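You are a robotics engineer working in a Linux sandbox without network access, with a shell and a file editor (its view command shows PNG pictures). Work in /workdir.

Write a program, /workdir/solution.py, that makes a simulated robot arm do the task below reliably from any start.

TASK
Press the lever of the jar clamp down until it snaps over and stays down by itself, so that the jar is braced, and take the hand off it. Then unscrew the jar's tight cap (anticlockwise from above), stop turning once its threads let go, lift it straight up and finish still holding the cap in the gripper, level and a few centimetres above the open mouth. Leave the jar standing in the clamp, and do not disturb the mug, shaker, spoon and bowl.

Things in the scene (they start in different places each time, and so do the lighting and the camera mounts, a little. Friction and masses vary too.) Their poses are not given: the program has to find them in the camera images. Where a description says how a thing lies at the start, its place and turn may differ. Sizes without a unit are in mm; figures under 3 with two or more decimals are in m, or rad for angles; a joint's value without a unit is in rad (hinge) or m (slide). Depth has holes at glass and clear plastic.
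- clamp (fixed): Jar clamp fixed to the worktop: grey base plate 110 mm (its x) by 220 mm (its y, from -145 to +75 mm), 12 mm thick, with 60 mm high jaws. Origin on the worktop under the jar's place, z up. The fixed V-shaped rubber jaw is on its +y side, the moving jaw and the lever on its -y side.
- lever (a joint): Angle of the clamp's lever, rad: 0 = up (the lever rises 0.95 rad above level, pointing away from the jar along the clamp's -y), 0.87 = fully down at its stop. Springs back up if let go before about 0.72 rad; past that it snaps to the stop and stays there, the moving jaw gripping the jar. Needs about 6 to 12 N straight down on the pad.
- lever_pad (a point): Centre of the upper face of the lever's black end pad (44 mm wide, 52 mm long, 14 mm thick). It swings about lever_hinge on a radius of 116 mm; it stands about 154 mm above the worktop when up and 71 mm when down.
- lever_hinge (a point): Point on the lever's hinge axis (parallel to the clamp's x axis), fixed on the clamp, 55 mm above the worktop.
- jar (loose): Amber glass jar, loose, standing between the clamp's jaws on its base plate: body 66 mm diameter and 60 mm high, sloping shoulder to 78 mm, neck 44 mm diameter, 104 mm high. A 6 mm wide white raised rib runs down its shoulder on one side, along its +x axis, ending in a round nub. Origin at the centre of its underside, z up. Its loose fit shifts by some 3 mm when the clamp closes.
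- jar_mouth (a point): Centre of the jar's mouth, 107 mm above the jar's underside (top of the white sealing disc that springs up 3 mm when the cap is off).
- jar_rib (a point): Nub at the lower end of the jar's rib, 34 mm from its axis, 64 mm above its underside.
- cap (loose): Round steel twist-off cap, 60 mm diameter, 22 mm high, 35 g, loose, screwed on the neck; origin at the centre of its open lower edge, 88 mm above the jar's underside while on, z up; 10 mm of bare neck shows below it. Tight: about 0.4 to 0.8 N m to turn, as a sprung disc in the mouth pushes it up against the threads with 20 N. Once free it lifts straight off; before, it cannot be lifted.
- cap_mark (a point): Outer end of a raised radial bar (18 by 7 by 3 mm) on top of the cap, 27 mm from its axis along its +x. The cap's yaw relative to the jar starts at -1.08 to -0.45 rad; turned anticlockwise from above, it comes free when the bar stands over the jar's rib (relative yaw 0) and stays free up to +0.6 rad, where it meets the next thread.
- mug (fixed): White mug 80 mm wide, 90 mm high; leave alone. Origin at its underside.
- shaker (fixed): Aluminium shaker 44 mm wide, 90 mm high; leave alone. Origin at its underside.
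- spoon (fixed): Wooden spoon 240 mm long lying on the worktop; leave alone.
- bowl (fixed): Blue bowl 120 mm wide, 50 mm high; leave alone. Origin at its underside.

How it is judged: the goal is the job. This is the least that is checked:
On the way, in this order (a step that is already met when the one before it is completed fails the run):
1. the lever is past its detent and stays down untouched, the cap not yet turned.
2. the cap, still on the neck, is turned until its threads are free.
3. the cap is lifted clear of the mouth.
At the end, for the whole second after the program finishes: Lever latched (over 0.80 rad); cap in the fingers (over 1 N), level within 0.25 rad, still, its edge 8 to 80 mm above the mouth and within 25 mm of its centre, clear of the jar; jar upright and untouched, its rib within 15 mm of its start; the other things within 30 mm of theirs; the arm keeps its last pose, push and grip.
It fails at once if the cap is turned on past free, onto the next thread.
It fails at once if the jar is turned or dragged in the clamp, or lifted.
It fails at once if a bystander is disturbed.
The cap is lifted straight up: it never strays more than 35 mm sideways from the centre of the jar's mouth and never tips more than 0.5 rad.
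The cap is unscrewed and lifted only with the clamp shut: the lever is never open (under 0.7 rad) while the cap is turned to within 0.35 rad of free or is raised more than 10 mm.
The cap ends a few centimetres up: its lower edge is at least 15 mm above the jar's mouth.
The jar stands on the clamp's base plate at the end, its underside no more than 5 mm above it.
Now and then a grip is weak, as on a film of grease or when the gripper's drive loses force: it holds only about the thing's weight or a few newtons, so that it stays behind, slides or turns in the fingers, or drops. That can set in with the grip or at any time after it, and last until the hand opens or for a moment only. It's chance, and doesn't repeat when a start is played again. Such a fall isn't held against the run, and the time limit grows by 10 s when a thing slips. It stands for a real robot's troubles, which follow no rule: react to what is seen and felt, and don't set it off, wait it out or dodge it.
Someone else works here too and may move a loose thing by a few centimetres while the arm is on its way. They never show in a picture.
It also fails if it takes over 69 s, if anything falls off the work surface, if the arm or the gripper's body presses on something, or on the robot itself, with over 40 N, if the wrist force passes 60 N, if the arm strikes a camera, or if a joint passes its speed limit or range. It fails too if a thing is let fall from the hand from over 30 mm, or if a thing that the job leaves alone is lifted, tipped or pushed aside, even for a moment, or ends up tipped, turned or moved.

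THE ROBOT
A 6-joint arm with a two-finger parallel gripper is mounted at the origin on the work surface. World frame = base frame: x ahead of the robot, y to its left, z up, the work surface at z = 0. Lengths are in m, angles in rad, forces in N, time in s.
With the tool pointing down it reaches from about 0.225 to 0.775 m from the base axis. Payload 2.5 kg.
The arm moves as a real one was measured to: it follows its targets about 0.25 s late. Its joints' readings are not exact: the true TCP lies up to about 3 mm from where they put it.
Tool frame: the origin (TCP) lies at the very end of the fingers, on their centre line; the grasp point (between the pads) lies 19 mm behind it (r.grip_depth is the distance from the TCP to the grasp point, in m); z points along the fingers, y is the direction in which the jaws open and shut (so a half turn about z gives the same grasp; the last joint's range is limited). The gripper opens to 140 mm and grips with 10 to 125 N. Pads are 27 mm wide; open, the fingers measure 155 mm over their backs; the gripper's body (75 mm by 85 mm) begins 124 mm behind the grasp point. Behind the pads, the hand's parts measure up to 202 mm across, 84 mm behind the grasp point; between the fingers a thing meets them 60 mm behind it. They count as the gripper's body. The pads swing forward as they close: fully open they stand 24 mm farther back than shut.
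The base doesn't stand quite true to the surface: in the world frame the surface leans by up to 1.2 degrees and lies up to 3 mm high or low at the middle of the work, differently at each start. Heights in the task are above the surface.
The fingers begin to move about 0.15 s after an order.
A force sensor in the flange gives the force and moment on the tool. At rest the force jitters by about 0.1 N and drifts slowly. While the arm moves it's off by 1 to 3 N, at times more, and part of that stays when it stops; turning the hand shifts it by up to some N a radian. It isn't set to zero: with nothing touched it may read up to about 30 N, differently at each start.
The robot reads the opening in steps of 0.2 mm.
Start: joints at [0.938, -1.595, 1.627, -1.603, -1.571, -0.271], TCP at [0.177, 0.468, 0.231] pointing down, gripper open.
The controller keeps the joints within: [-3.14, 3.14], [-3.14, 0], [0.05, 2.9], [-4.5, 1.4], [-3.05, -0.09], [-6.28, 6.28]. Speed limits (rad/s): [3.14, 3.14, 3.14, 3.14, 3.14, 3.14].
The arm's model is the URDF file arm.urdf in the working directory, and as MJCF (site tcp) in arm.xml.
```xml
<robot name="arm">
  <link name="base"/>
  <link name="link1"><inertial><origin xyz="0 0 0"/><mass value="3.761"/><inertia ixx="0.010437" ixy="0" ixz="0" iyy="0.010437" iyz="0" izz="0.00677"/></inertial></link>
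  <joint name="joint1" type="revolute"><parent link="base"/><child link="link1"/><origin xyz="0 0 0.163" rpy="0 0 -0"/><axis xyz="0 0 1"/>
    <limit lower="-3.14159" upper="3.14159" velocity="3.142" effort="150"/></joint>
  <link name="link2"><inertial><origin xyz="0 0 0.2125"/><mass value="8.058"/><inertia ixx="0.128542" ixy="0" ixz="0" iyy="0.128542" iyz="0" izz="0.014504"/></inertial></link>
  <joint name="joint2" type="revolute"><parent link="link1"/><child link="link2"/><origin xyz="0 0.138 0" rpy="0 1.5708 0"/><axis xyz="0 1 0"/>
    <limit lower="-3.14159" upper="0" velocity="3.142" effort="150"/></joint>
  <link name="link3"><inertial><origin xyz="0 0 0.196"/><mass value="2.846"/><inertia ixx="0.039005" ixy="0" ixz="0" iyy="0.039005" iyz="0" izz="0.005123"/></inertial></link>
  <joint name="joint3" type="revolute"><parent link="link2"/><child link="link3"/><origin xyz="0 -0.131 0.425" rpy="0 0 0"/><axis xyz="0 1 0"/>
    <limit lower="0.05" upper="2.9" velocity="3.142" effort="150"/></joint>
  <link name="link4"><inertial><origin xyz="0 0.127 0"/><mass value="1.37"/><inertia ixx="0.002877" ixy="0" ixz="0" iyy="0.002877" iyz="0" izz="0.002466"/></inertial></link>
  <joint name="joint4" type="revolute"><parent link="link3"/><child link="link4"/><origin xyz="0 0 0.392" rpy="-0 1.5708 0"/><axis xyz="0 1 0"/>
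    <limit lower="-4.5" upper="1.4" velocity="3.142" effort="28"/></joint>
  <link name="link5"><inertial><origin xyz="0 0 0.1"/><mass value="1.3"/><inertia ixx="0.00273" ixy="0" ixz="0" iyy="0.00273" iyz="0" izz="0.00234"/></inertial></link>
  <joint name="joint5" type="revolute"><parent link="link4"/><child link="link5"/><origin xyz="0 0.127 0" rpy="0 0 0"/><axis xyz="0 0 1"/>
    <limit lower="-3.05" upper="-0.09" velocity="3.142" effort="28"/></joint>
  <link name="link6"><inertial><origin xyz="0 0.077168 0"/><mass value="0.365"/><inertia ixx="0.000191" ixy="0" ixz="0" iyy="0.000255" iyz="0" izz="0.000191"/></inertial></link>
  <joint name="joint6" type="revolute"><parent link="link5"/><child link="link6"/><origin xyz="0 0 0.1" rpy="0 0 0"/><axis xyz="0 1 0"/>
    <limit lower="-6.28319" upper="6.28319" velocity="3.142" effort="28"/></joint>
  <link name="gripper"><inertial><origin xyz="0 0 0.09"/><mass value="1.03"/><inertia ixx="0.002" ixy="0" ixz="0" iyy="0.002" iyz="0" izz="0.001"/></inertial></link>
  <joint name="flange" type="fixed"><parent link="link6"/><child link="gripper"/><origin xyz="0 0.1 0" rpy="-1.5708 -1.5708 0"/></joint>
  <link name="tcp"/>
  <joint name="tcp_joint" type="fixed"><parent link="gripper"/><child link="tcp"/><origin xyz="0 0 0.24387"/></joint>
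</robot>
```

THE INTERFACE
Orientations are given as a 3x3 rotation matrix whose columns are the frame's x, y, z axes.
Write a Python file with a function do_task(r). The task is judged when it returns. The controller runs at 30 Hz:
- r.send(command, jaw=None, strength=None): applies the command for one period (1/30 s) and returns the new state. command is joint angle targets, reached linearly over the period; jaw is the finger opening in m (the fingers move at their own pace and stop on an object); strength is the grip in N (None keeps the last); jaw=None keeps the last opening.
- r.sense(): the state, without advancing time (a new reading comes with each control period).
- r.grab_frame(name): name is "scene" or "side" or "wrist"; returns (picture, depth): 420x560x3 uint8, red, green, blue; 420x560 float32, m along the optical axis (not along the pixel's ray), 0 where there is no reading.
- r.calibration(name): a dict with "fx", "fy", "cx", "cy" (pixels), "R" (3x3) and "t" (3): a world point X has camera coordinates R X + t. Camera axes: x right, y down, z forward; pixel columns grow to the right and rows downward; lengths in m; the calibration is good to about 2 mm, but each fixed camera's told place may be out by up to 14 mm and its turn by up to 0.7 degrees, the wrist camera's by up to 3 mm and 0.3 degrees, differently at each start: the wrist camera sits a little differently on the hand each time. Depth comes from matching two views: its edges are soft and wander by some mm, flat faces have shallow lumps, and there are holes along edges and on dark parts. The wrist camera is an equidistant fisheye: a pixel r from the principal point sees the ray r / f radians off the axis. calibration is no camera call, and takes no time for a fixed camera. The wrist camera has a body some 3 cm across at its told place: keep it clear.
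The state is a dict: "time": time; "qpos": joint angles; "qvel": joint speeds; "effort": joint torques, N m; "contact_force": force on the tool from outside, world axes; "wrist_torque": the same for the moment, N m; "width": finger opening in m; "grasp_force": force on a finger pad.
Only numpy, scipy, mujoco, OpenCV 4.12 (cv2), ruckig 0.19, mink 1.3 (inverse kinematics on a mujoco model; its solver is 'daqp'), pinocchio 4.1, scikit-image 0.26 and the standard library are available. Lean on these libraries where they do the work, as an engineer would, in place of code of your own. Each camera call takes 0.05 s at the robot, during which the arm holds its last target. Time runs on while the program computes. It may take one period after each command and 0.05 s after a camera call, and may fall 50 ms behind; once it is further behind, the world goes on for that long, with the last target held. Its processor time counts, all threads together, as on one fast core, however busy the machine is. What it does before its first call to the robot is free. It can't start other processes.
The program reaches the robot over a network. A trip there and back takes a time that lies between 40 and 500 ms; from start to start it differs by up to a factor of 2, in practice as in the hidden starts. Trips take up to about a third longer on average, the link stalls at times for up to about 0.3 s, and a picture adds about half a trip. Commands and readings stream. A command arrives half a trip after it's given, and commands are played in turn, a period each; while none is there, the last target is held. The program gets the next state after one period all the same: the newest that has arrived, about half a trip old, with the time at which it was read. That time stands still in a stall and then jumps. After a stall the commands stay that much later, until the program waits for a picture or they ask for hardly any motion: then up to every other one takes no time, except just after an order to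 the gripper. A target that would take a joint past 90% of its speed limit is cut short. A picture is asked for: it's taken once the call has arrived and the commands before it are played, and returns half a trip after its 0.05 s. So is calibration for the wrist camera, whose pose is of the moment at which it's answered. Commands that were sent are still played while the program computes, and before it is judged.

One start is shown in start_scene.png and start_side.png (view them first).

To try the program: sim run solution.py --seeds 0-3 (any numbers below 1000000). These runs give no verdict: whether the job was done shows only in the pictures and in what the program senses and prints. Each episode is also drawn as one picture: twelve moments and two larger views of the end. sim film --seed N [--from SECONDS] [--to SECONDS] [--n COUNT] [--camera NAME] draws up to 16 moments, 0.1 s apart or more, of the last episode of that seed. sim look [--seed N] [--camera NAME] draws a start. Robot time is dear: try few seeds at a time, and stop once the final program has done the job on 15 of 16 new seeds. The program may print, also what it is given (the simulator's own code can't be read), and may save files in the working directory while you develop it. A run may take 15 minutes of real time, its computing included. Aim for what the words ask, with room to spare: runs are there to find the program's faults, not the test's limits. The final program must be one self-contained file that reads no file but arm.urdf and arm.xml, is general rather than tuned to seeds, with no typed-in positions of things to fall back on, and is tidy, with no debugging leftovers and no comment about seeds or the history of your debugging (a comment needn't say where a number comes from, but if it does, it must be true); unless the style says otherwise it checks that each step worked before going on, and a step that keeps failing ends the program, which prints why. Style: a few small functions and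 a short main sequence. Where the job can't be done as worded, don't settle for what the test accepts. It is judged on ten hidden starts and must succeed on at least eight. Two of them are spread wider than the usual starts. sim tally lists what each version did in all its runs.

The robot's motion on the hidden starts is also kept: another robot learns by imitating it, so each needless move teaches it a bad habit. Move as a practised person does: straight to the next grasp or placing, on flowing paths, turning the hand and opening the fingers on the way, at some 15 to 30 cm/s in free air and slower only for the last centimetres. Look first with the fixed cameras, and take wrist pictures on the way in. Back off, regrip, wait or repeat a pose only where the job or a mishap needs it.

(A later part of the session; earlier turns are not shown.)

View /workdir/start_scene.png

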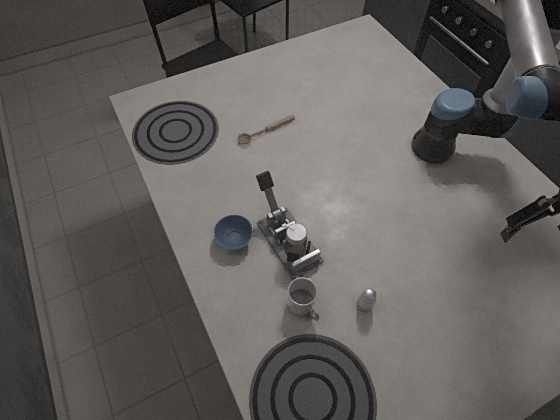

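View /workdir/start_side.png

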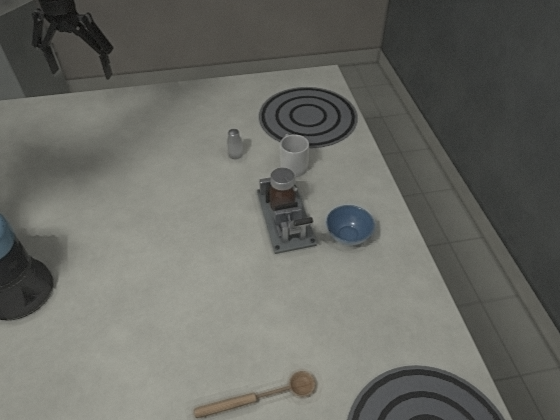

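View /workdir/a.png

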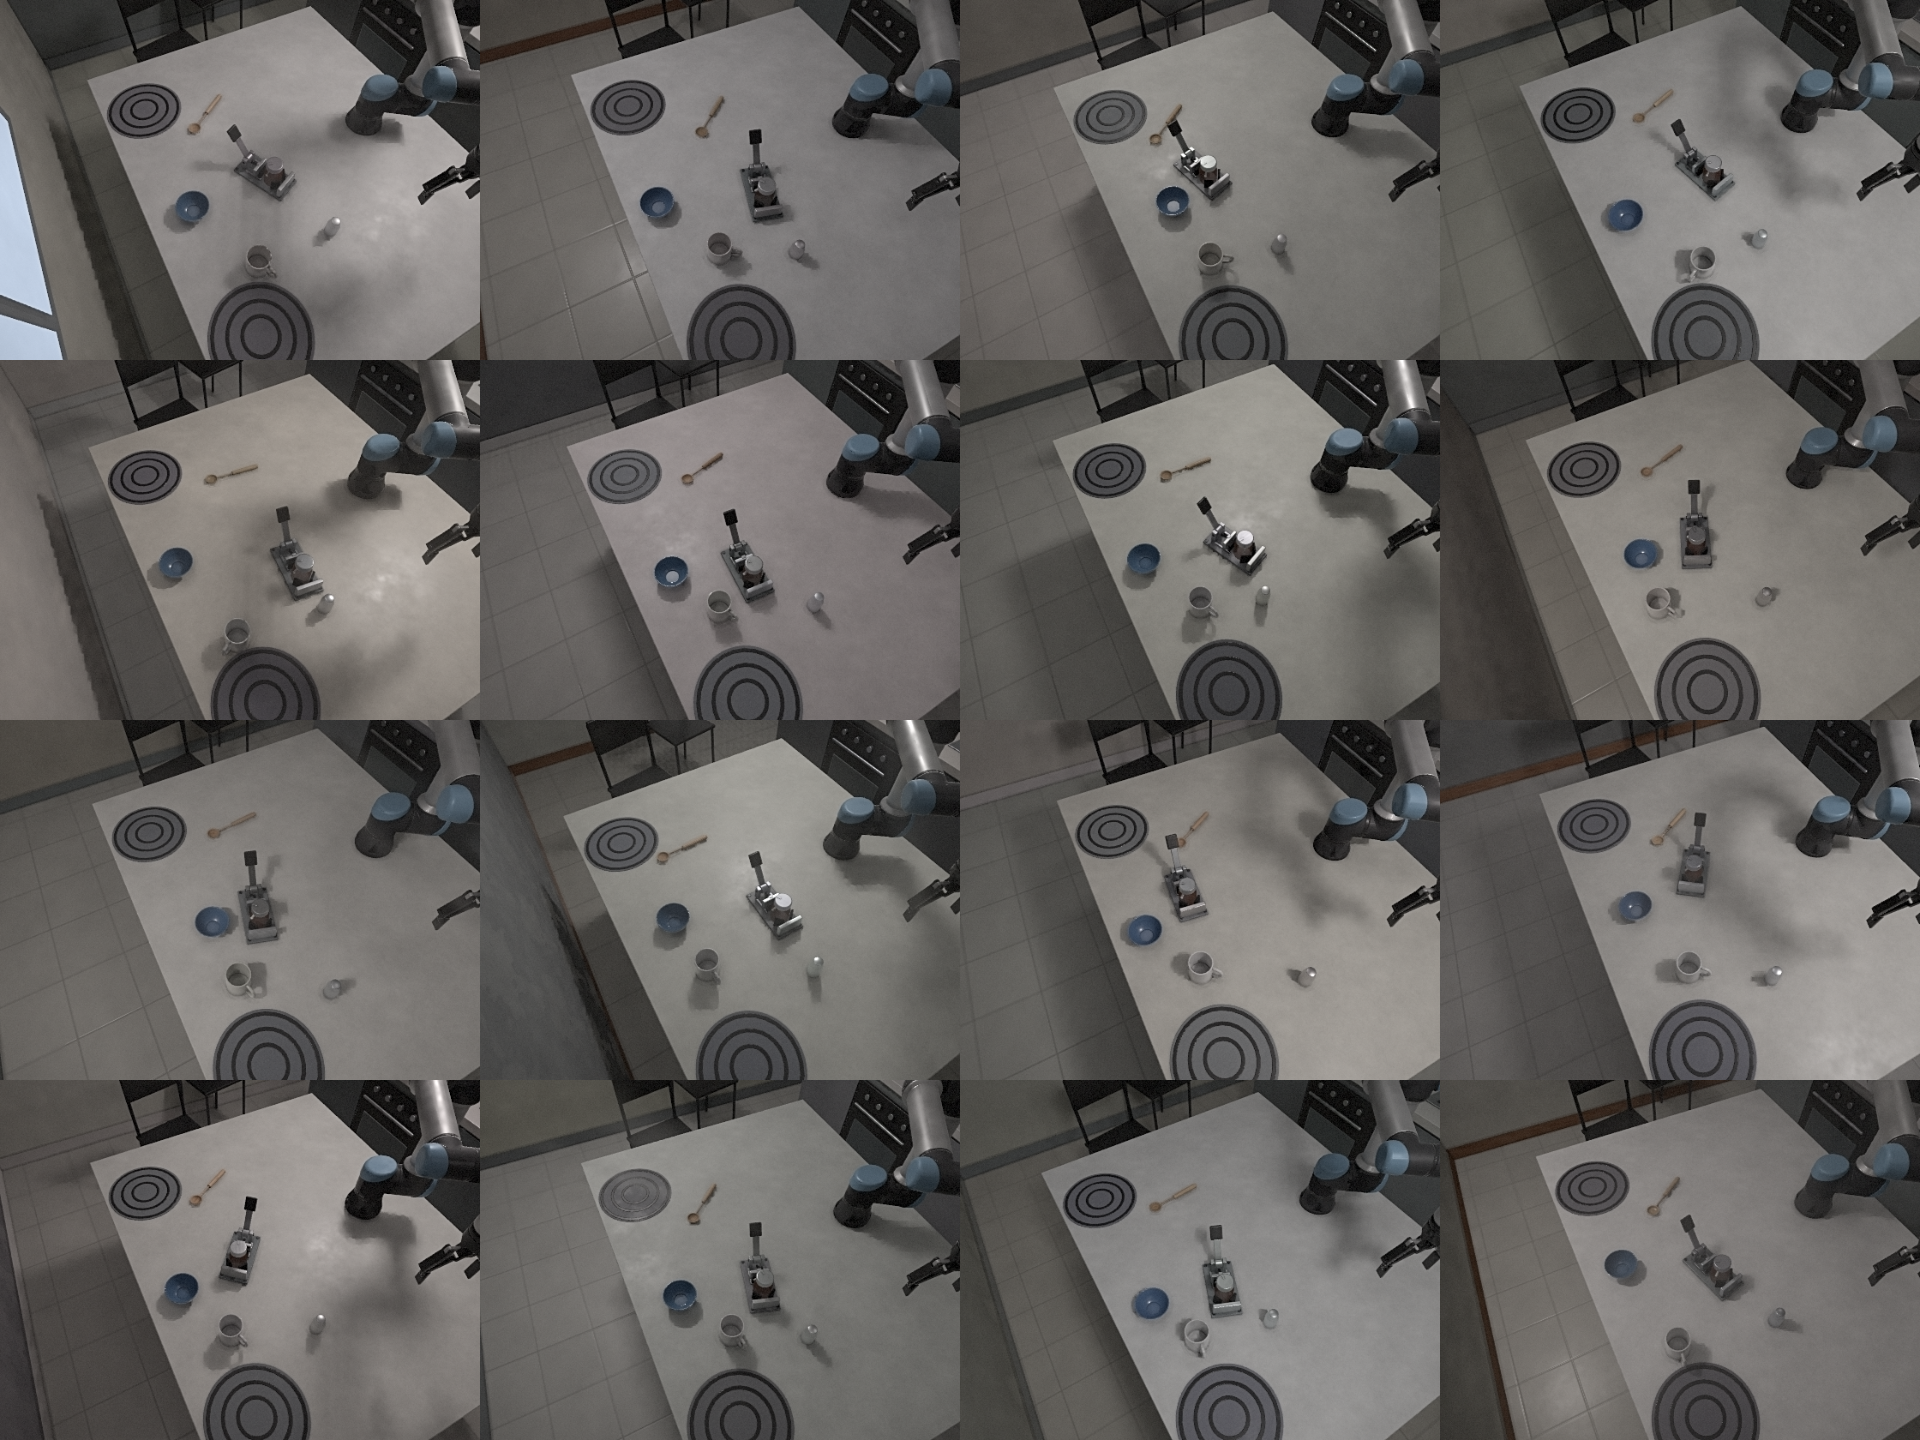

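```bash
cd /workdir; cat > lib.py <<'E'
import cv2, mink, mujoco, numpy as np, ruckig
from scipy import ndimage
from scipy.interpolate import BSpline
from scipy.spatial.transform import Rotation
DT=1/30
def heading(a): return np.array([np.cos(a),np.sin(a),0.])
def rotation(pose):
    return (Rotation.from_rotvec([pose[4],pose[5],0])*Rotation.from_euler('ZX',[pose[3],np.pi])).as_matrix()
class Arm:
    def __init__(s,r):
        s.r=r; s.model=mujoco.MjModel.from_xml_path('arm.xml'); s.ik=mink.Configuration(s.model); s.fk=mink.Configuration(s.model)
        s.task=mink.FrameTask('tcp','site',1.,1.); s.state=r.sense(); s.ik.update(s.state['qpos'])
        p,R=s.tcp(); s.pose=np.r_[p,np.arctan2(R[1,0],R[0,0]),0,0]; s.log=[]
    def tcp(s):
        s.fk.update(s.state['qpos']); T=s.fk.get_transform_frame_to_world('tcp','site'); return T.translation(),T.rotation().as_matrix()
    def step(s,pose,jaw=None,strength=None):
        s.task.set_target(mink.SE3.from_rotation_and_translation(mink.SO3.from_matrix(rotation(pose)),pose[:3]))
        for _ in range(2): s.ik.integrate_inplace(mink.solve_ik(s.ik,[s.task],1.,'daqp',damping=1e-6),1.)
        s.pose=np.array(pose); s.state=st=s.r.send(s.ik.q,jaw,strength); p,R=s.tcp()
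        s.log.append(np.r_[st['time'],pose[:4],p,np.arctan2(R[1,0],R[0,0]),st['contact_force'],st['wrist_torque'],st['width'],st['grasp_force']])
    def path(s,pts,speed,acc=.8):
        pts=np.array([s.pose,*pts]); k=min(2,len(pts)-1)
        kn=np.r_[[0]*k,np.linspace(0,1,len(pts)-k+1),[1]*k]; C=BSpline(kn,pts,k)(np.linspace(0,1,200))
        L=np.r_[0,np.cumsum(np.linalg.norm(np.diff(C,axis=0)*[1,1,1,.1,.2,.2],axis=1))]
        i=ruckig.InputParameter(1); i.target_position=[L[-1]]; i.max_velocity=[speed]; i.max_acceleration=[acc]; i.max_jerk=[5.]
        tr=ruckig.Trajectory(1); ruckig.Ruckig(1).calculate(i,tr)
        d=[tr.at_time(min(t,tr.duration))[0][0] for t in np.arange(DT,tr.duration+DT,DT)]
        return np.stack([np.interp(d,L,c) for c in C.T],1)
    def move(s,pts,speed,jaw=None,strength=None):
        for p in s.path(pts,speed): s.step(p,jaw,strength)
    def hold(s,t,jaw=None,strength=None):
        for _ in range(round(t/DT)): s.step(s.pose,jaw,strength)
def cloud(depth,c,fish):
    v,u=np.mgrid[:420,:560]; x=(u-c['cx'])/c['fx']; y=(v-c['cy'])/c['fy']
    if fish:
        a=np.hypot(x,y)+1e-9; x,y=x*np.tan(a)/a,y*np.tan(a)/a
    return (np.stack([x*depth,y*depth,depth],-1)-c['t'])@c['R']
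def plane(X):
    X=X[(X[:,0]>.25)&(X[:,0]<.85)&(abs(X[:,1])<.45)&(abs(X[:,2])<.05)][::7]
    A=np.c_[X[:,:2],np.ones(len(X))];w=np.ones(len(X),bool)
    for t in(.02,.01,.006,.004):
        co=np.linalg.lstsq(A[w],X[w,2],rcond=None)[0];w=abs(X[:,2]-A@co)<t
    return co
def find(depth,c,fish=False):
    X=cloud(depth,c,fish)[depth>0]; co=plane(X); h=X[:,2]-X[:,:2]@co[:2]-co[2]
    P=np.c_[X[:,:2],h][(h>.105)&(h<.185)&(X[:,0]>.3)&(X[:,0]<.95)&(abs(X[:,1])<.45)]
    ij=((P[:,:2]+1)/.008).astype(int);G=np.zeros((250,250),bool);G[tuple(ij.T)]=1
    L,nn=ndimage.label(G,np.ones((3,3)));l=L[tuple(ij.T)]
    B=sorted([P[l==i] for i in range(1,nn+1)],key=len)[::-1]
    cap=[Q for Q in B if np.percentile(Q[:,2],90)<.135][0]; pad=[Q[Q[:,2]>.14] for Q in B if np.percentile(Q[:,2],90)>.14][0]
    return cap.mean(0),pad.mean(0),co
E
cat lib.py > probe1.py; cat >> probe1.py <<'E'
import pickle,os
def do_task(r):
    a=Arm(r); d={}
    def look(n):
        t0=r.sense()['time']; f=r.grab_frame('wrist'); s1=r.sense(); c=r.calibration('wrist'); d[n]=(f,c,s1); print(n,t0,s1['time'],r.sense()['time']); return f,c
    cap,pad,_=[np.mean(x,0) for x in zip(*[find(r.grab_frame(n)[1],r.calibration(n)) for n in('scene','side')])]
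    u=cap-pad; yaw=np.arctan2(u[1],u[0])-np.pi/2; ex=heading(yaw); ey=heading(yaw+np.pi/2)
    print(cap,pad,yaw)
    p=pad+.035*ey-.02*ex; p[2]=.21
    a.move([np.r_[p,yaw,0,0]],.3,jaw=0.,strength=40); a.hold(.4)
    f,c=look('l1'); cap,pad,co=find(f[1],c,True); print(cap,pad,co,np.linalg.norm((cap-pad)[:2]))
    u=cap-pad; yaw=np.arctan2(u[1],u[0])-np.pi/2; ex=heading(yaw); ey=heading(yaw+np.pi/2)
    z=lambda p:p[:2]@co[:2]+co[2]
    hinge=pad+ey*.060; hinge[2]=z(hinge)+.055
    arc=[np.r_[hinge+.116*(-ey*np.cos(t)+[0,0,np.sin(t)])+.008*ey,yaw,0,0] for t in np.linspace(1.15,.2,7)]
    a.move(arc,.08); a.hold(.6); look('down')
    top=cap.copy(); top[2]=z(cap)+.16
    up=a.pose.copy(); up[2]=.17
    a.move([up,np.r_[top,yaw,0,0]],.25); a.hold(.8,jaw=.09); look('l2')
    top[2]=z(cap)+.092
    a.move([np.r_[top,yaw,0,0]],.1); a.hold(.5); look('l3')
    d['log']=np.array(a.log); d['co']=co; d['cap']=cap; d['pad']=pad
    pickle.dump(d,open(f'data/p{len([f for f in os.listdir("data") if f[0]=="p"])}.pkl','wb'))
E
sim run probe1.py --seeds 0-2
```

```text
seed 0: ran (13.14 s)
  peaks (forces smoothed over 0.04 s; joint_speed as a share of its limit): {'wrist_N': 9.04, 'joint_speed': 0.24}
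  printed:
    [0.5938683  0.05980819 0.11721485] [ 0.52751804 -0.11210222  0.15291418] -0.36834321266567316
    l1 3.5917 3.8333 3.95
    [0.60134868 0.05009382 0.11945477] [ 0.53303714 -0.114297    0.15826672] [-0.00055923  0.01550438  0.00945974] 0.17801912751077087
    down 6.8083 7.0583 7.1833
    l2 9.525 9.775 9.9167
    l3 11.3917 11.6333 11.7833
seed 1: ran (12.57 s)
  peaks (forces smoothed over 0.04 s; joint_speed as a share of its limit): {'wrist_N': 9.2, 'joint_speed': 0.19}
  printed:
    [0.58532304 0.20366577 0.11820238] [0.71849223 0.07758598 0.1566195 ] 0.8127372230247731
    l1 3.3917 3.6083 3.7167
    [0.58242682 0.20846357 0.12013717] [0.71105364 0.08449851 0.15956182] [-0.01769464 -0.00028587  0.01405275] 0.17863984839608735
    down 6.55 6.7333 6.8333
    l2 9.1667 9.3667 9.4583
    l3 10.925 11.125 11.2167
seed 2: ran (13.38 s)
  peaks (forces smoothed over 0.04 s; joint_speed as a share of its limit): {'wrist_N': 8.17, 'joint_speed': 0.23}
  printed:
    [0.58587701 0.10270305 0.11814937] [ 0.55259982 -0.08087462  0.15412896] -0.17932315421374634
    l1 3.5917 3.8417 3.975
    [0.58363179 0.08683508 0.12083939] [ 0.54603846 -0.08901892  0.15982145] [ 0.00318625  0.01190713 -0.00327834] 0.17982738364421527
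    down 6.925 7.2 7.375
    l2 9.7417 10.0083 10.15
    l3 11.6167 11.8917 12.025
seed 0 drawn, picture: /workdir/pics/film_9_0.png
seed 1 drawn, picture: /workdir/pics/film_9_1.png
seed 2 drawn, picture: /workdir/pics/film_9_2.png
3 run
```

```bash
cd /workdir; python - <<'E'
import pickle,numpy as np,cv2
from lib import *
np.set_printoptions(linewidth=200,precision=3,suppress=True)
rows=[]
for k in range(3):
    d=pickle.load(open(f'data/p{k}.pkl','rb'))
    rows.append(np.hstack([d[n][0][0][...,::-1] for n in('l1','down','l2','l3')]))
    if k==0:
        r=[]
        for n in('l1','down','l2','l3'):
            (im,dp),c,s=d[n];X=cloud(dp,c,True);z=cv2.applyColorMap(np.clip((X[...,2]+.02)/.2*255,0,255).astype('u1'),cv2.COLORMAP_TURBO); z[dp==0]=0;r.append(z)
            print(s['time'])
        rows.append(np.hstack(r))
        L=d['log'];m=(L[:,0]>3)&(L[:,0]<8.2);print(np.c_[L[m][:,:8]*[1,*[1000]*3,1,*[1000]*3],L[m][:,9:12]-L[L[:,0]<3.6][-1,9:12]][::3])
cv2.imwrite('a.png',np.vstack(rows))
E
```

View /workdir/a.png

View /workdir/pics/film_9_0.png

```text
3.8417
7.2
10.0083
11.8917
[[   3.017  537.872  -41.049  210.076   -0.174  495.481   21.688  213.153    0.551   -0.664   -0.498]
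 [   3.117  539.133  -42.826  210.002   -0.179  509.541    1.274  212.226    0.366    0.558   -0.576]
 [   3.225  539.163  -42.869  210.      -0.179  521.911  -16.888  211.349    0.352   -0.979   -0.717]
 [   3.3    539.163  -42.869  210.      -0.179  528.257  -26.352  210.844    0.228   -1.233   -0.066]
 [   3.408  539.163  -42.869  210.      -0.179  534.066  -35.125  210.345   -0.328    0.395   -0.132]
 [   3.525  539.163  -42.869  210.      -0.179  537.055  -39.691  210.132    0.056   -0.027   -0.278]
 [   4.025  539.169  -42.882  209.973   -0.179  539.125  -42.813  209.998   -0.659    0.371   -0.26 ]
 [   4.117  539.54   -43.75   208.277   -0.18   539.142  -42.843  209.997   -0.604    0.383   -0.122]
 [   4.217  540.784  -46.704  202.542   -0.184  539.155  -42.857  209.997   -0.349    0.655   -0.163]
 [   4.308  542.263  -50.344  195.593   -0.188  539.211  -42.949  209.864   -0.346    0.475    0.073]
 [   4.425  543.698  -54.056  188.666   -0.192  539.631  -43.793  208.279   -0.842    0.724    0.297]
 [   4.492  545.076  -57.855  181.774   -0.196  540.097  -44.905  206.118   -0.864    1.466    0.148]
 [   4.625  546.373  -61.776  174.934   -0.2    541.437  -48.134  199.885   -0.626   -0.076    0.118]
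 [   4.717  547.547  -65.876  168.177   -0.204  542.586  -51.002  194.516    0.268    0.108    0.591]
 [   4.733  548.501  -70.286  161.583   -0.208  542.801  -51.55   193.472    0.48     0.416    0.682]
 [   4.917  548.841  -75.467  155.535   -0.21   545.194  -58.15   181.482   -0.557   -0.158   -0.941]
 [   5.025  547.504  -82.161  151.387   -0.211  546.206  -61.39   175.796   -0.321    0.279   -1.226]
 [   5.117  546.115  -88.66   146.936   -0.211  546.863  -63.43   172.341   -0.652   -0.058   -0.697]
 [   5.208  544.794  -94.842  142.036   -0.211  547.544  -66.077  168.132   -0.84     0.061   -0.732]
 [   5.325  543.546 -100.679  136.712   -0.211  548.208  -70.704  161.97     0.009    0.768   -0.547]
 [   5.408  542.378 -106.141  130.987   -0.211  548.096  -74.959  157.754   -1.06     1.591   -0.263]
 [   5.508  541.296 -111.203  124.89    -0.211  547.473  -80.613  153.262   -4.592    3.102    6.386]
 [   5.625  540.305 -115.841  118.449   -0.211  546.196  -87.597  147.83    -3.944    3.688    6.776]
 [   5.725  539.408 -120.033  111.696   -0.211  545.046  -93.432  142.768   -2.314    4.471    5.675]
 [   5.817  538.612 -123.758  104.663   -0.211  544.023  -98.515  137.807   -1.553    6.022    3.137]
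 [   5.917  537.932 -126.938   97.357   -0.211  542.965 -103.743  132.041   -0.712    6.912    2.195]
 [   6.025  537.365 -129.59    89.832   -0.211  541.886 -109.081  125.433    0.945    7.941    1.913]
 [   6.117  536.864 -131.935   82.297   -0.211  541.033 -113.474  119.652    0.656    7.087    1.887]
 [   6.208  536.543 -133.436   77.112   -0.211  540.228 -117.519  113.602    0.775    6.374    1.849]
 [   6.317  536.487 -133.697   76.186   -0.211  539.331 -121.865  106.109    0.891    4.574    1.894]
 [   6.425  536.487 -133.697   76.186   -0.211  538.5   -125.683   98.271    0.48     2.335    0.779]
 [   6.517  536.487 -133.697   76.186   -0.211  537.81  -128.508   91.484   -0.287    0.113   -0.133]
 [   6.608  536.487 -133.697   76.186   -0.211  537.196 -130.713   85.323   -0.752    0.018   -1.567]
 [   6.717  536.487 -133.697   76.186   -0.211  536.819 -132.316   80.521    0.464    0.637   -1.512]
 [   6.808  536.487 -133.697   76.186   -0.211  536.61  -132.987   78.32     0.501    0.253   -0.095]
 [   6.892  536.487 -133.697   76.186   -0.211  536.544 -133.324   77.294    0.084    0.472    0.121]
 [   7.442  536.488 -133.696   76.433   -0.211  536.484 -133.693   76.194   -0.781    0.459   -0.04 ]
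 [   7.558  536.508 -133.601   80.042   -0.211  536.487 -133.69    76.184   -0.854    0.467   -0.048]
 [   7.65   536.805 -132.213   90.87    -0.211  536.484 -133.7     76.198   -0.903    0.385   -0.189]
 [   7.75   538.22  -125.592  108.325   -0.211  536.435 -133.655   76.639   -0.734    0.499   -0.934]
 [   7.858  541.505 -110.224  126.309   -0.211  536.418 -133.425   79.458   -1.382   -0.179   -1.04 ]
 [   7.942  545.951  -89.428  139.333   -0.211  536.605 -132.543   85.083   -1.196   -0.372   -1.392]
 [   8.058  550.848  -66.522  148.      -0.211  537.983 -127.497   98.875   -1.115   -0.159    0.181]
 [   8.158  555.934  -42.731  153.709   -0.211  540.602 -117.243  113.487   -0.528   -1.157    0.027]]
```

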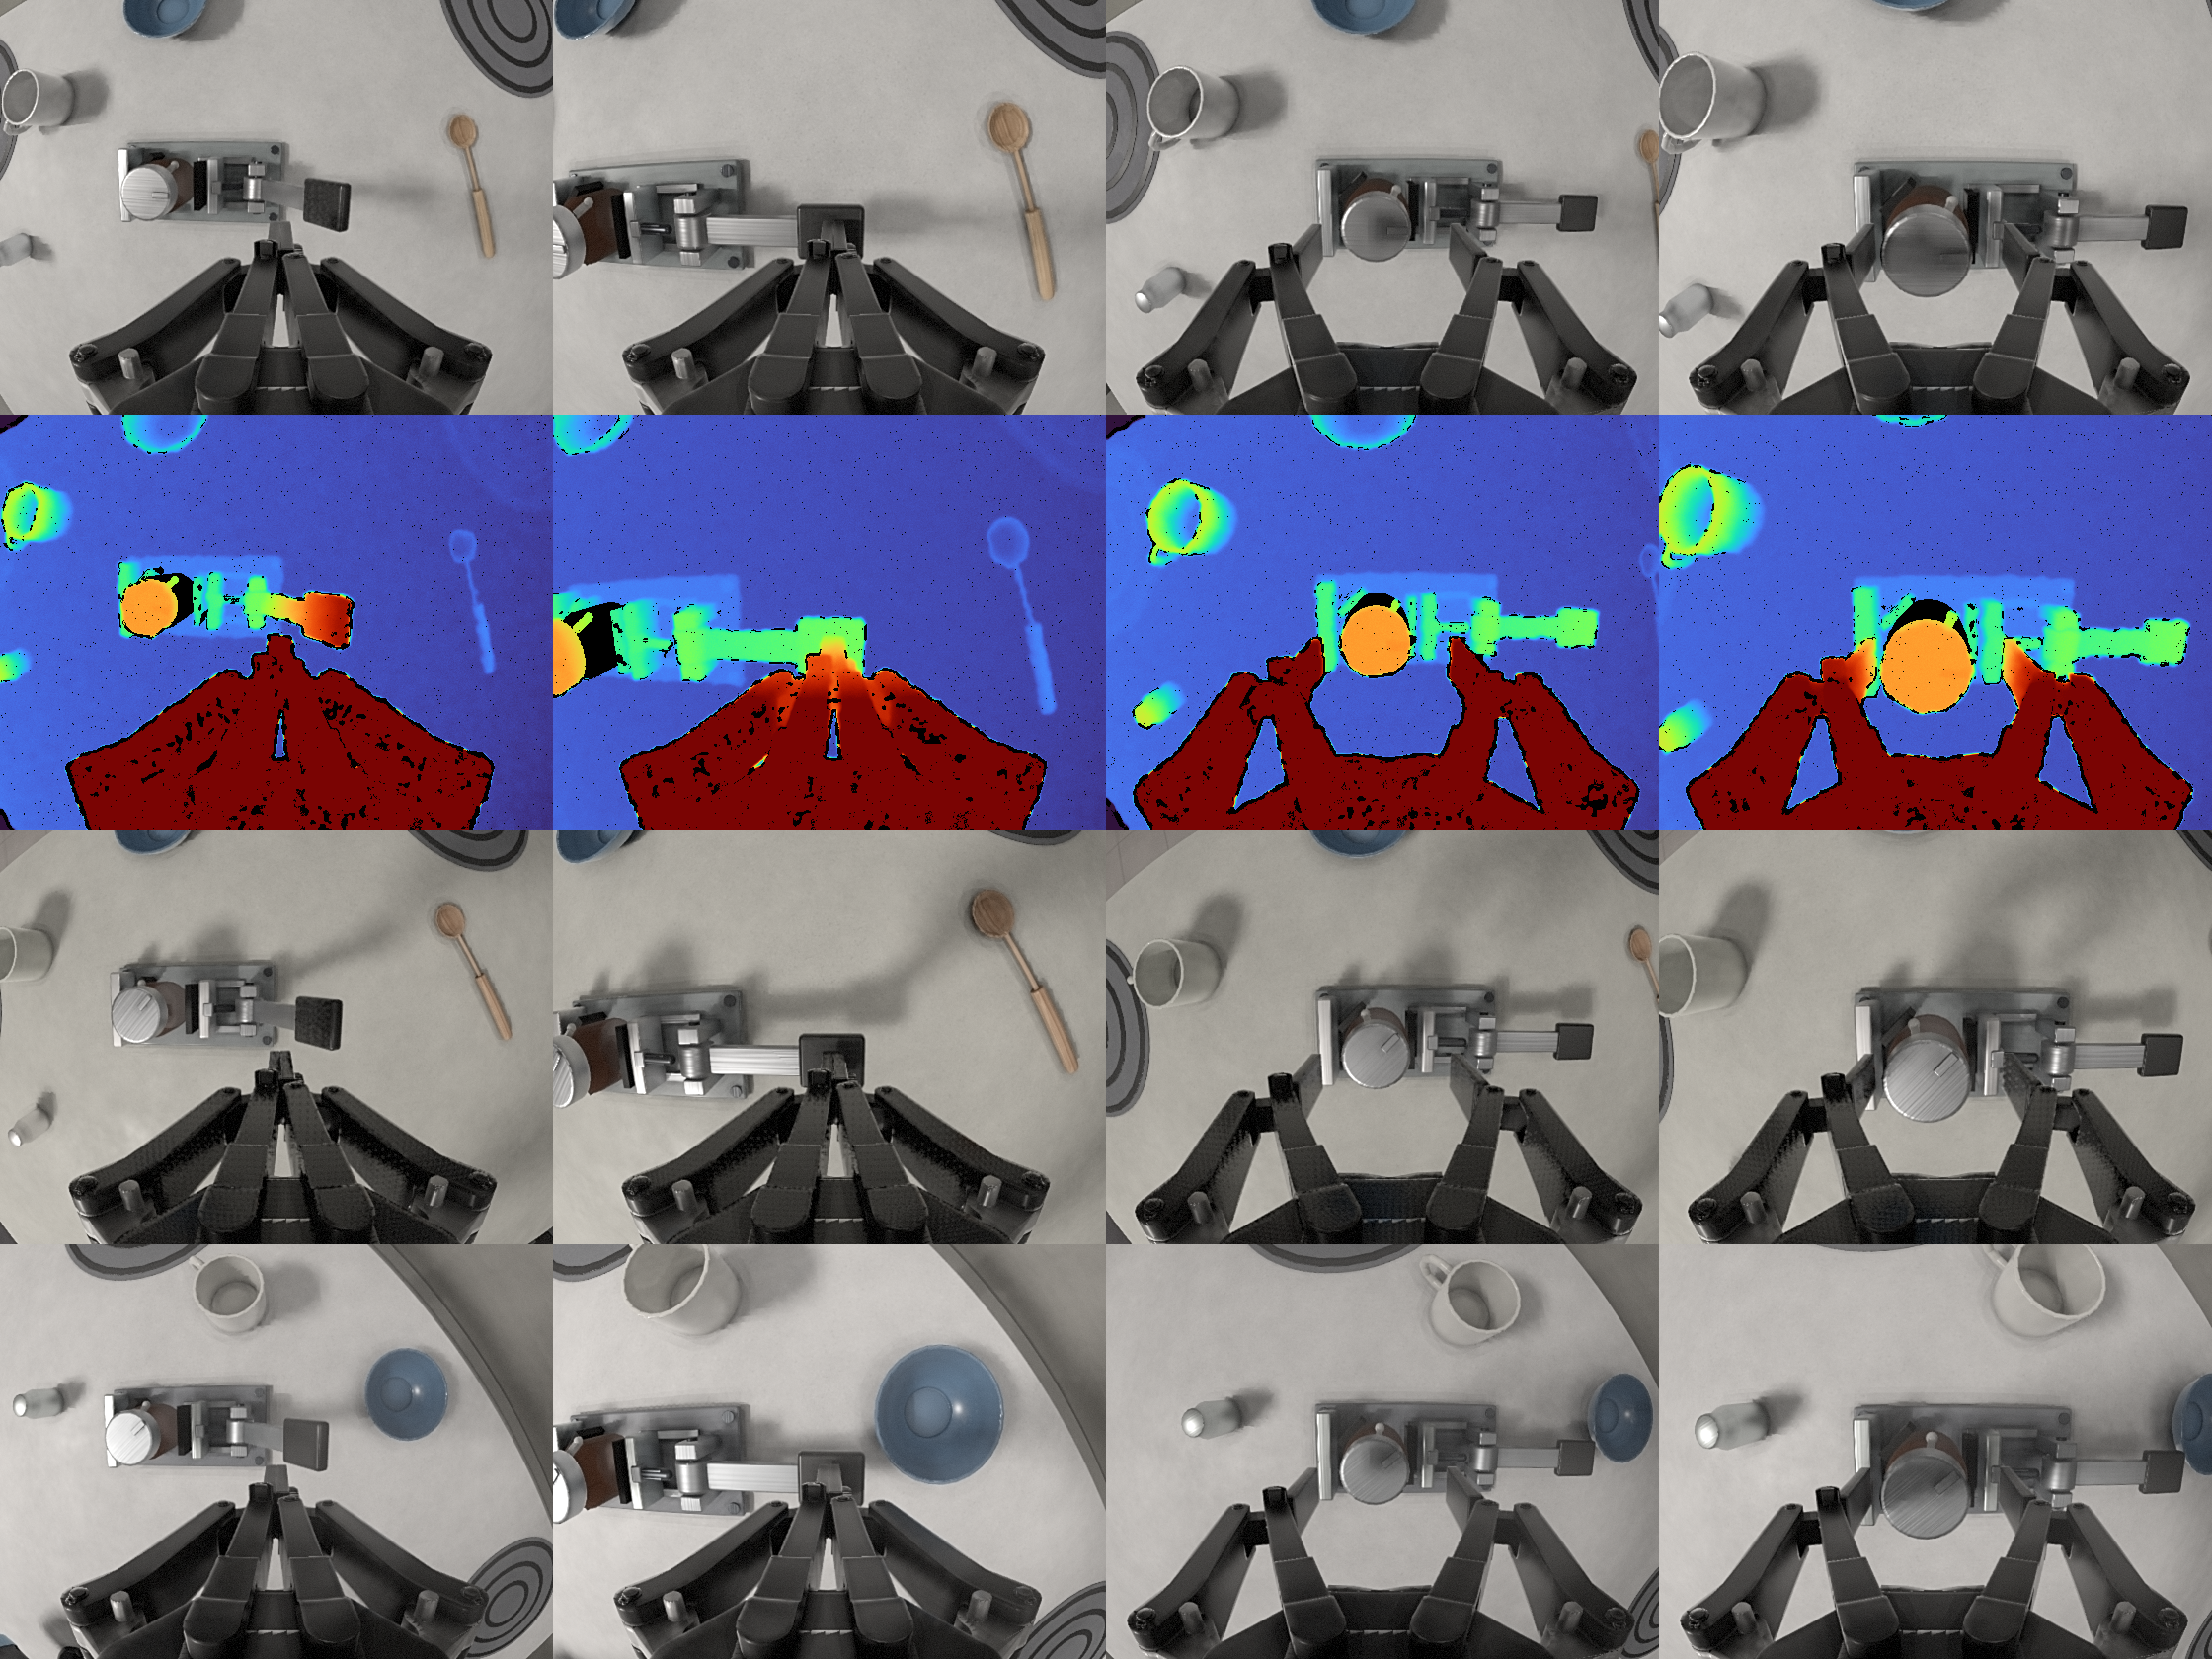

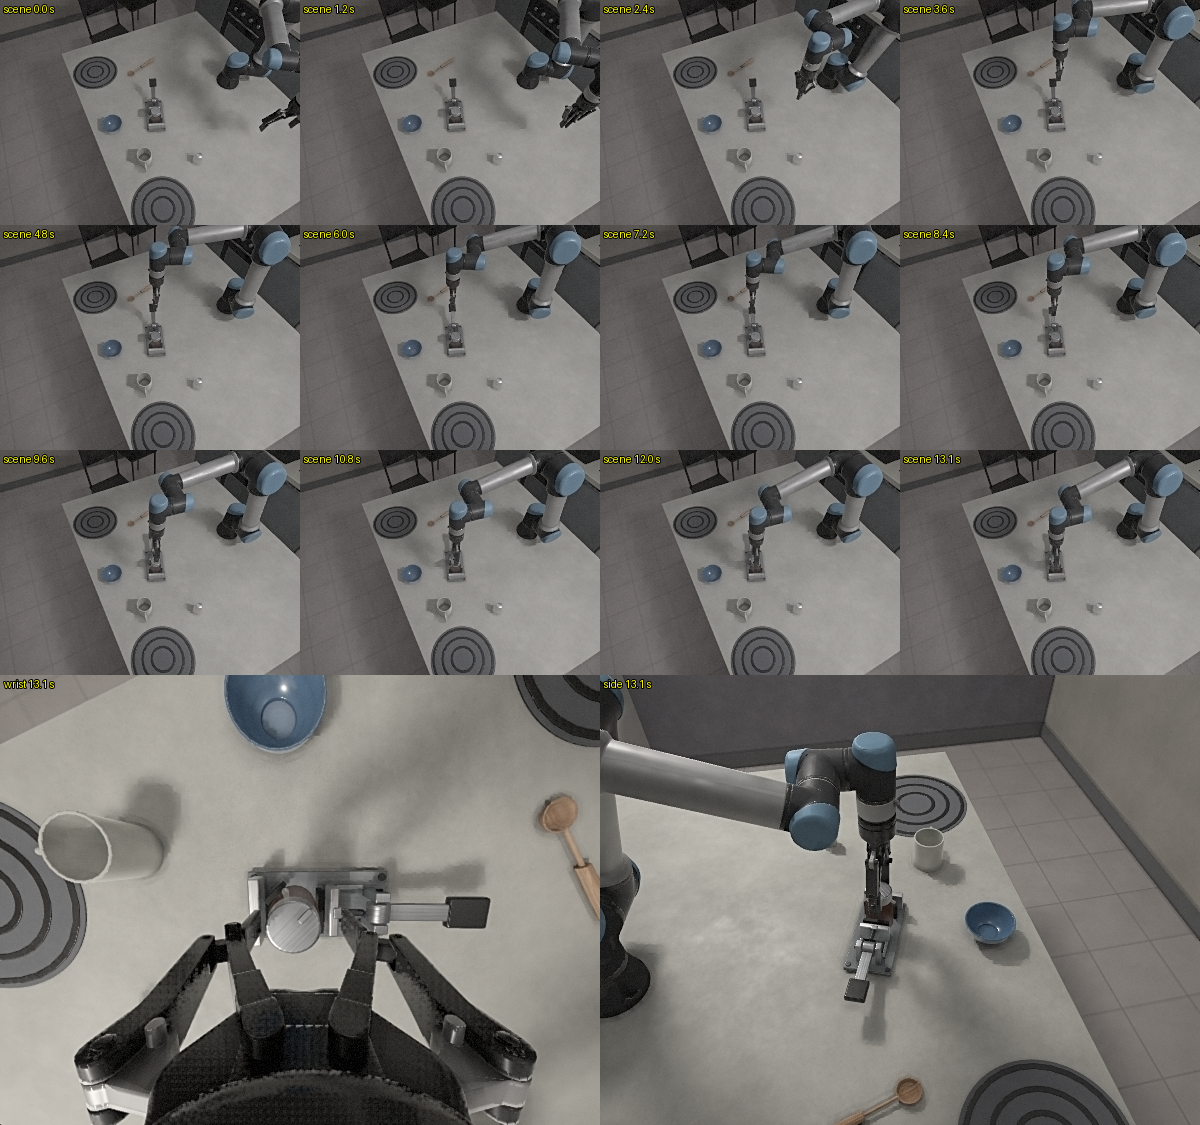

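```bash
cd /workdir; cat > rect.py <<'E'
import pickle,numpy as np,cv2
from lib import *
def project(X,c):
    P=X@c['R'].T+c['t'];r=np.hypot(P[...,0],P[...,1])+1e-12;k=np.arctan2(r,P[...,2])/r
    return (c['cx']+c['fx']*k*P[...,0]).astype('f4'),(c['cy']+c['fy']*k*P[...,1]).astype('f4')
if __name__=='__main__':
  np.set_printoptions(linewidth=200,precision=4,suppress=True)
  rows=[]
  for k in range(3):
    d=pickle.load(open(f'data/p{k}.pkl','rb'));row=[]
    for n in('l1','l2','l3'):
        (im,dp),c,s=d[n];X=cloud(dp,c,True);V=X[dp>0];co=plane(V)
        Q=V[(np.linalg.norm(V[:,:2]-d['cap'][:2],axis=1)<.036)];z=np.median(Q[np.linalg.norm(Q[:,:2]-d['cap'][:2],axis=1)<.02,2]);Q=Q[abs(Q[:,2]-z)<.003]
        cc=Q.mean(0);print(k,n,co,'table',co[:2]@cc[:2]+co[2],'cap',cc,'h',z-co[:2]@cc[:2]-co[2],Q.std(0)*2,'camz',(-c['R'].T@c['t'])[2])
        g=np.linspace(-.045,.045,360);G=np.stack([cc[0]+g[None]+0*g[:,None],cc[1]-g[:,None]+0*g[None],np.full((360,360),z)],-1)
        uv=project(G,c);I=cv2.remap(im,*uv,cv2.INTER_CUBIC)[...,::-1].copy()
        for a in np.arange(0,6.28,.3): cv2.circle(I,(int(180+120*np.cos(a)),int(180+120*np.sin(a))),1,(0,0,255))
        row.append(I)
        if n!='l1':
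            H=cv2.remap(X[...,2].astype('f4'),*uv,0);row.append(cv2.applyColorMap(np.clip((H-z+.004)/.008*255,0,255).astype('u1'),cv2.COLORMAP_TURBO))
    rows.append(np.hstack(row))
  cv2.imwrite('a.png',np.vstack(rows))
E
python rect.py
```

View /workdir/a.png

```text
0 l1 [ 0.0032  0.0119 -0.0033] table -0.00036489749432907885 cap [0.5832 0.0886 0.122 ] h 0.1224913620138173 [0.0272 0.029  0.0019] camz 0.43401270528413366
0 l2 [ 0.0027  0.0123 -0.0024] table 0.000249919887719391 cap [0.5965 0.0835 0.316 ] h 0.3156768677872085 [0.0093 0.0321 0.0035] camz 0.3836276172114185
0 l3 [ 0.0017  0.0123 -0.002 ] table 7.917613518284997e-05 cap [0.5961 0.0836 0.2441] h 0.24402603403568576 [0.0094 0.0323 0.0035] camz 0.3156615796875967
1 l1 [-0.0006  0.0155  0.0095] table 0.009925811561185974 cap [0.6014 0.0518 0.1308] h 0.12103070350299253 [0.0274 0.0282 0.002 ] camz 0.43401615928705567
1 l2 [-0.0003  0.0157  0.0087] table 0.009209568178763686 cap [0.6142 0.0435 0.327 ] h 0.3177155811275794 [0.0135 0.0295 0.0034] camz 0.393915830096826
1 l3 [-0.0009  0.0157  0.0081] table 0.008243373917675965 cap [0.6141 0.0441 0.2556] h 0.24728253982923862 [0.0142 0.0307 0.0034] camz 0.32594772389173465
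2 l1 [-0.0177 -0.0003  0.0141] table 0.003719172194133898 cap [0.5806 0.2096 0.1256] h 0.12211447211325215 [0.0277 0.0274 0.002 ] camz 0.43401423537700723
2 l2 [-0.0181 -0.0004  0.0137] table 0.002925038052710688 cap [0.5918 0.2196 0.3205] h 0.31757444612066316 [0.0238 0.0232 0.0035] camz 0.3877031039937233
2 l3 [-0.0187 -0.0011  0.0139] table 0.0026271063436142453 cap [0.5914 0.2194 0.249 ] h 0.24634363052793715 [0.0245 0.0238 0.0034] camz 0.319753860297687
```

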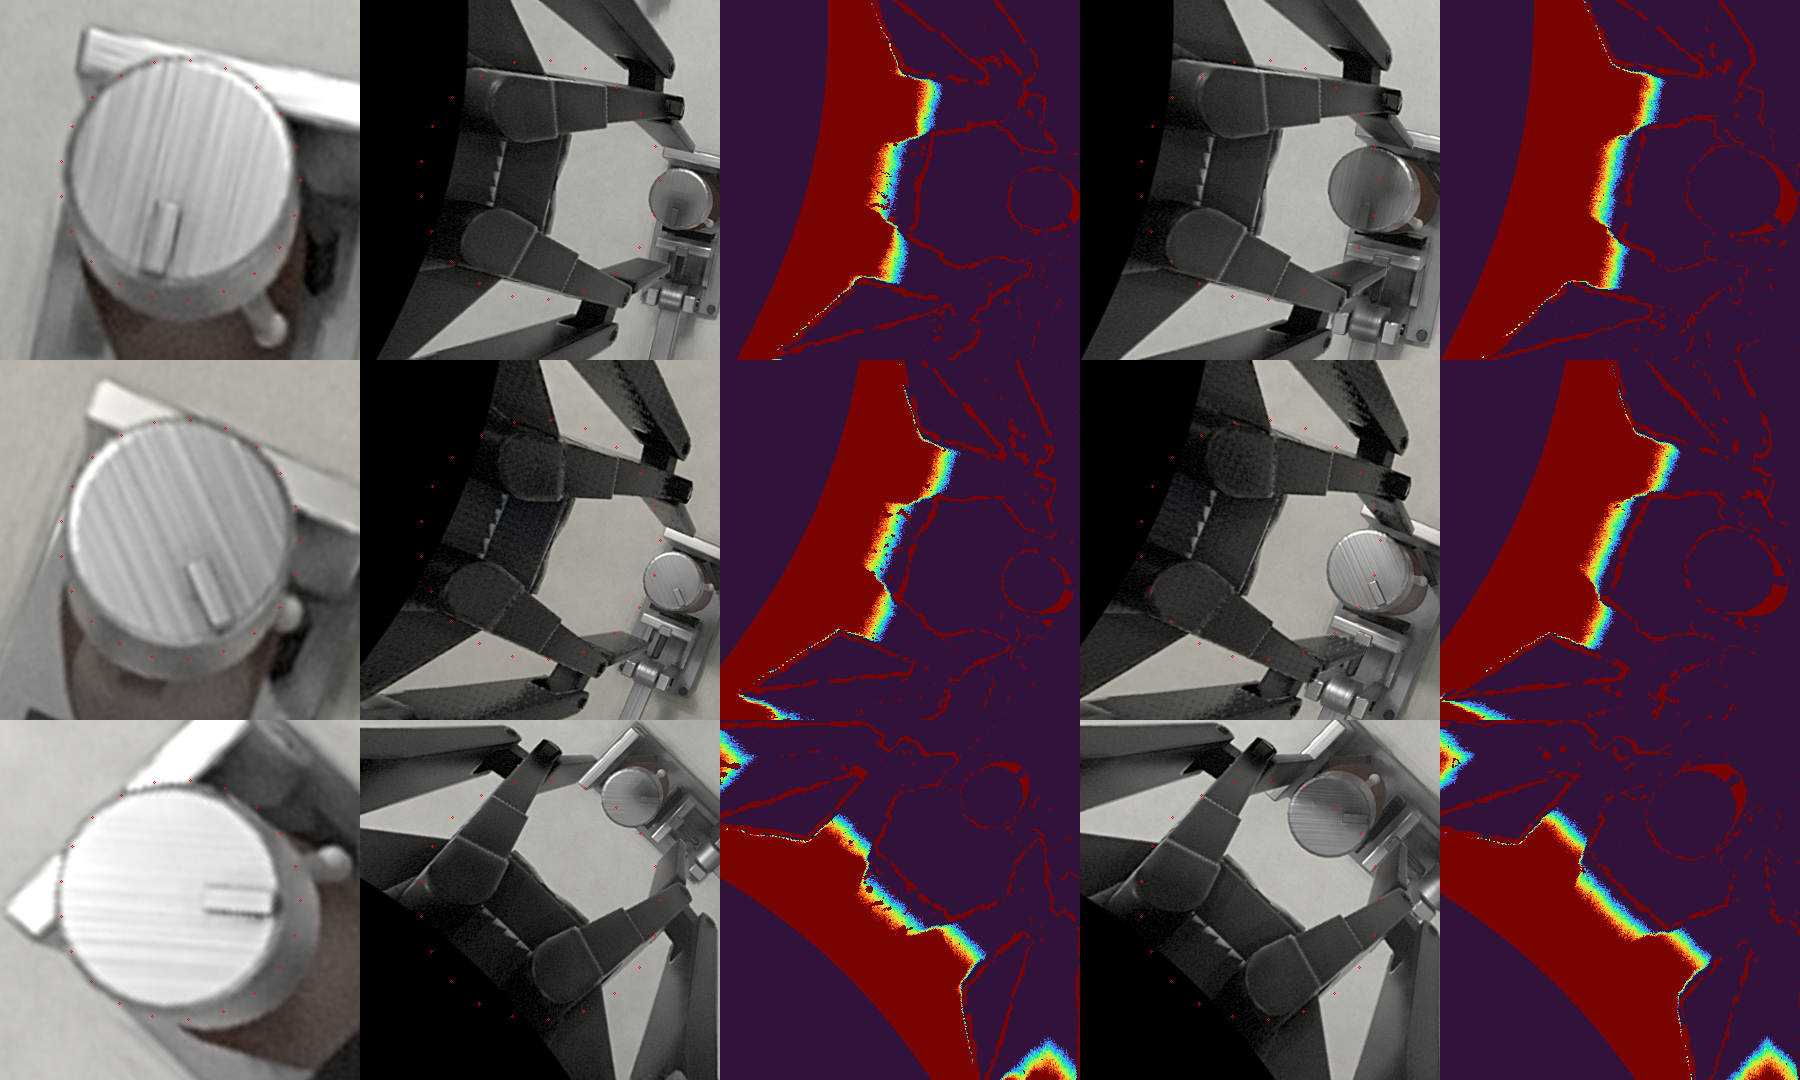

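```bash
cd /workdir; sed -i 's/V=X\[dp>0\];co/V=X[(dp>0)\&(X[...,2]<.15)];co/' rect.py; python rect.py
```

View /workdir/a.png

```text
0 l1 [ 0.0032  0.0119 -0.0033] table -0.00036489749432907885 cap [0.5832 0.0886 0.122 ] h 0.1224913620138173 [0.0272 0.029  0.0019] camz 0.43401270528413366
0 l2 [ 0.0027  0.0123 -0.0024] table 0.0003505165116130071 cap [0.5834 0.0946 0.1226] h 0.1223041790648758 [0.0287 0.0279 0.0018] camz 0.3836276172114185
0 l3 [ 0.0017  0.0123 -0.002 ] table 0.00018877208400466979 cap [0.584  0.0942 0.1226] h 0.12241976138276714 [0.0292 0.0279 0.0017] camz 0.3156615796875967
1 l1 [-0.0006  0.0155  0.0095] table 0.009925811561185974 cap [0.6014 0.0518 0.1308] h 0.12103070350299253 [0.0274 0.0282 0.002 ] camz 0.43401615928705567
1 l2 [-0.0003  0.0157  0.0087] table 0.00943332973453863 cap [0.6032 0.0575 0.1302] h 0.12080720388992522 [0.0284 0.0276 0.0018] camz 0.393915830096826
1 l3 [-0.0009  0.0157  0.0081] table 0.008447292387122874 cap [0.6037 0.0565 0.1293] h 0.12088061125405003 [0.0283 0.0281 0.0017] camz 0.32594772389173465
2 l1 [-0.0177 -0.0003  0.0141] table 0.003719172194133898 cap [0.5806 0.2096 0.1256] h 0.12211447211325215 [0.0277 0.0274 0.002 ] camz 0.43401423537700723
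2 l2 [-0.0181 -0.0004  0.0137] table 0.0032186983185630985 cap [0.5757 0.2132 0.1252] h 0.12194725028556364 [0.0281 0.0283 0.0018] camz 0.3877031039937233
2 l3 [-0.0187 -0.0011  0.0139] table 0.002913286456760882 cap [0.5765 0.2137 0.1249] h 0.12201743041396186 [0.0282 0.0285 0.0017] camz 0.319753860297687
```

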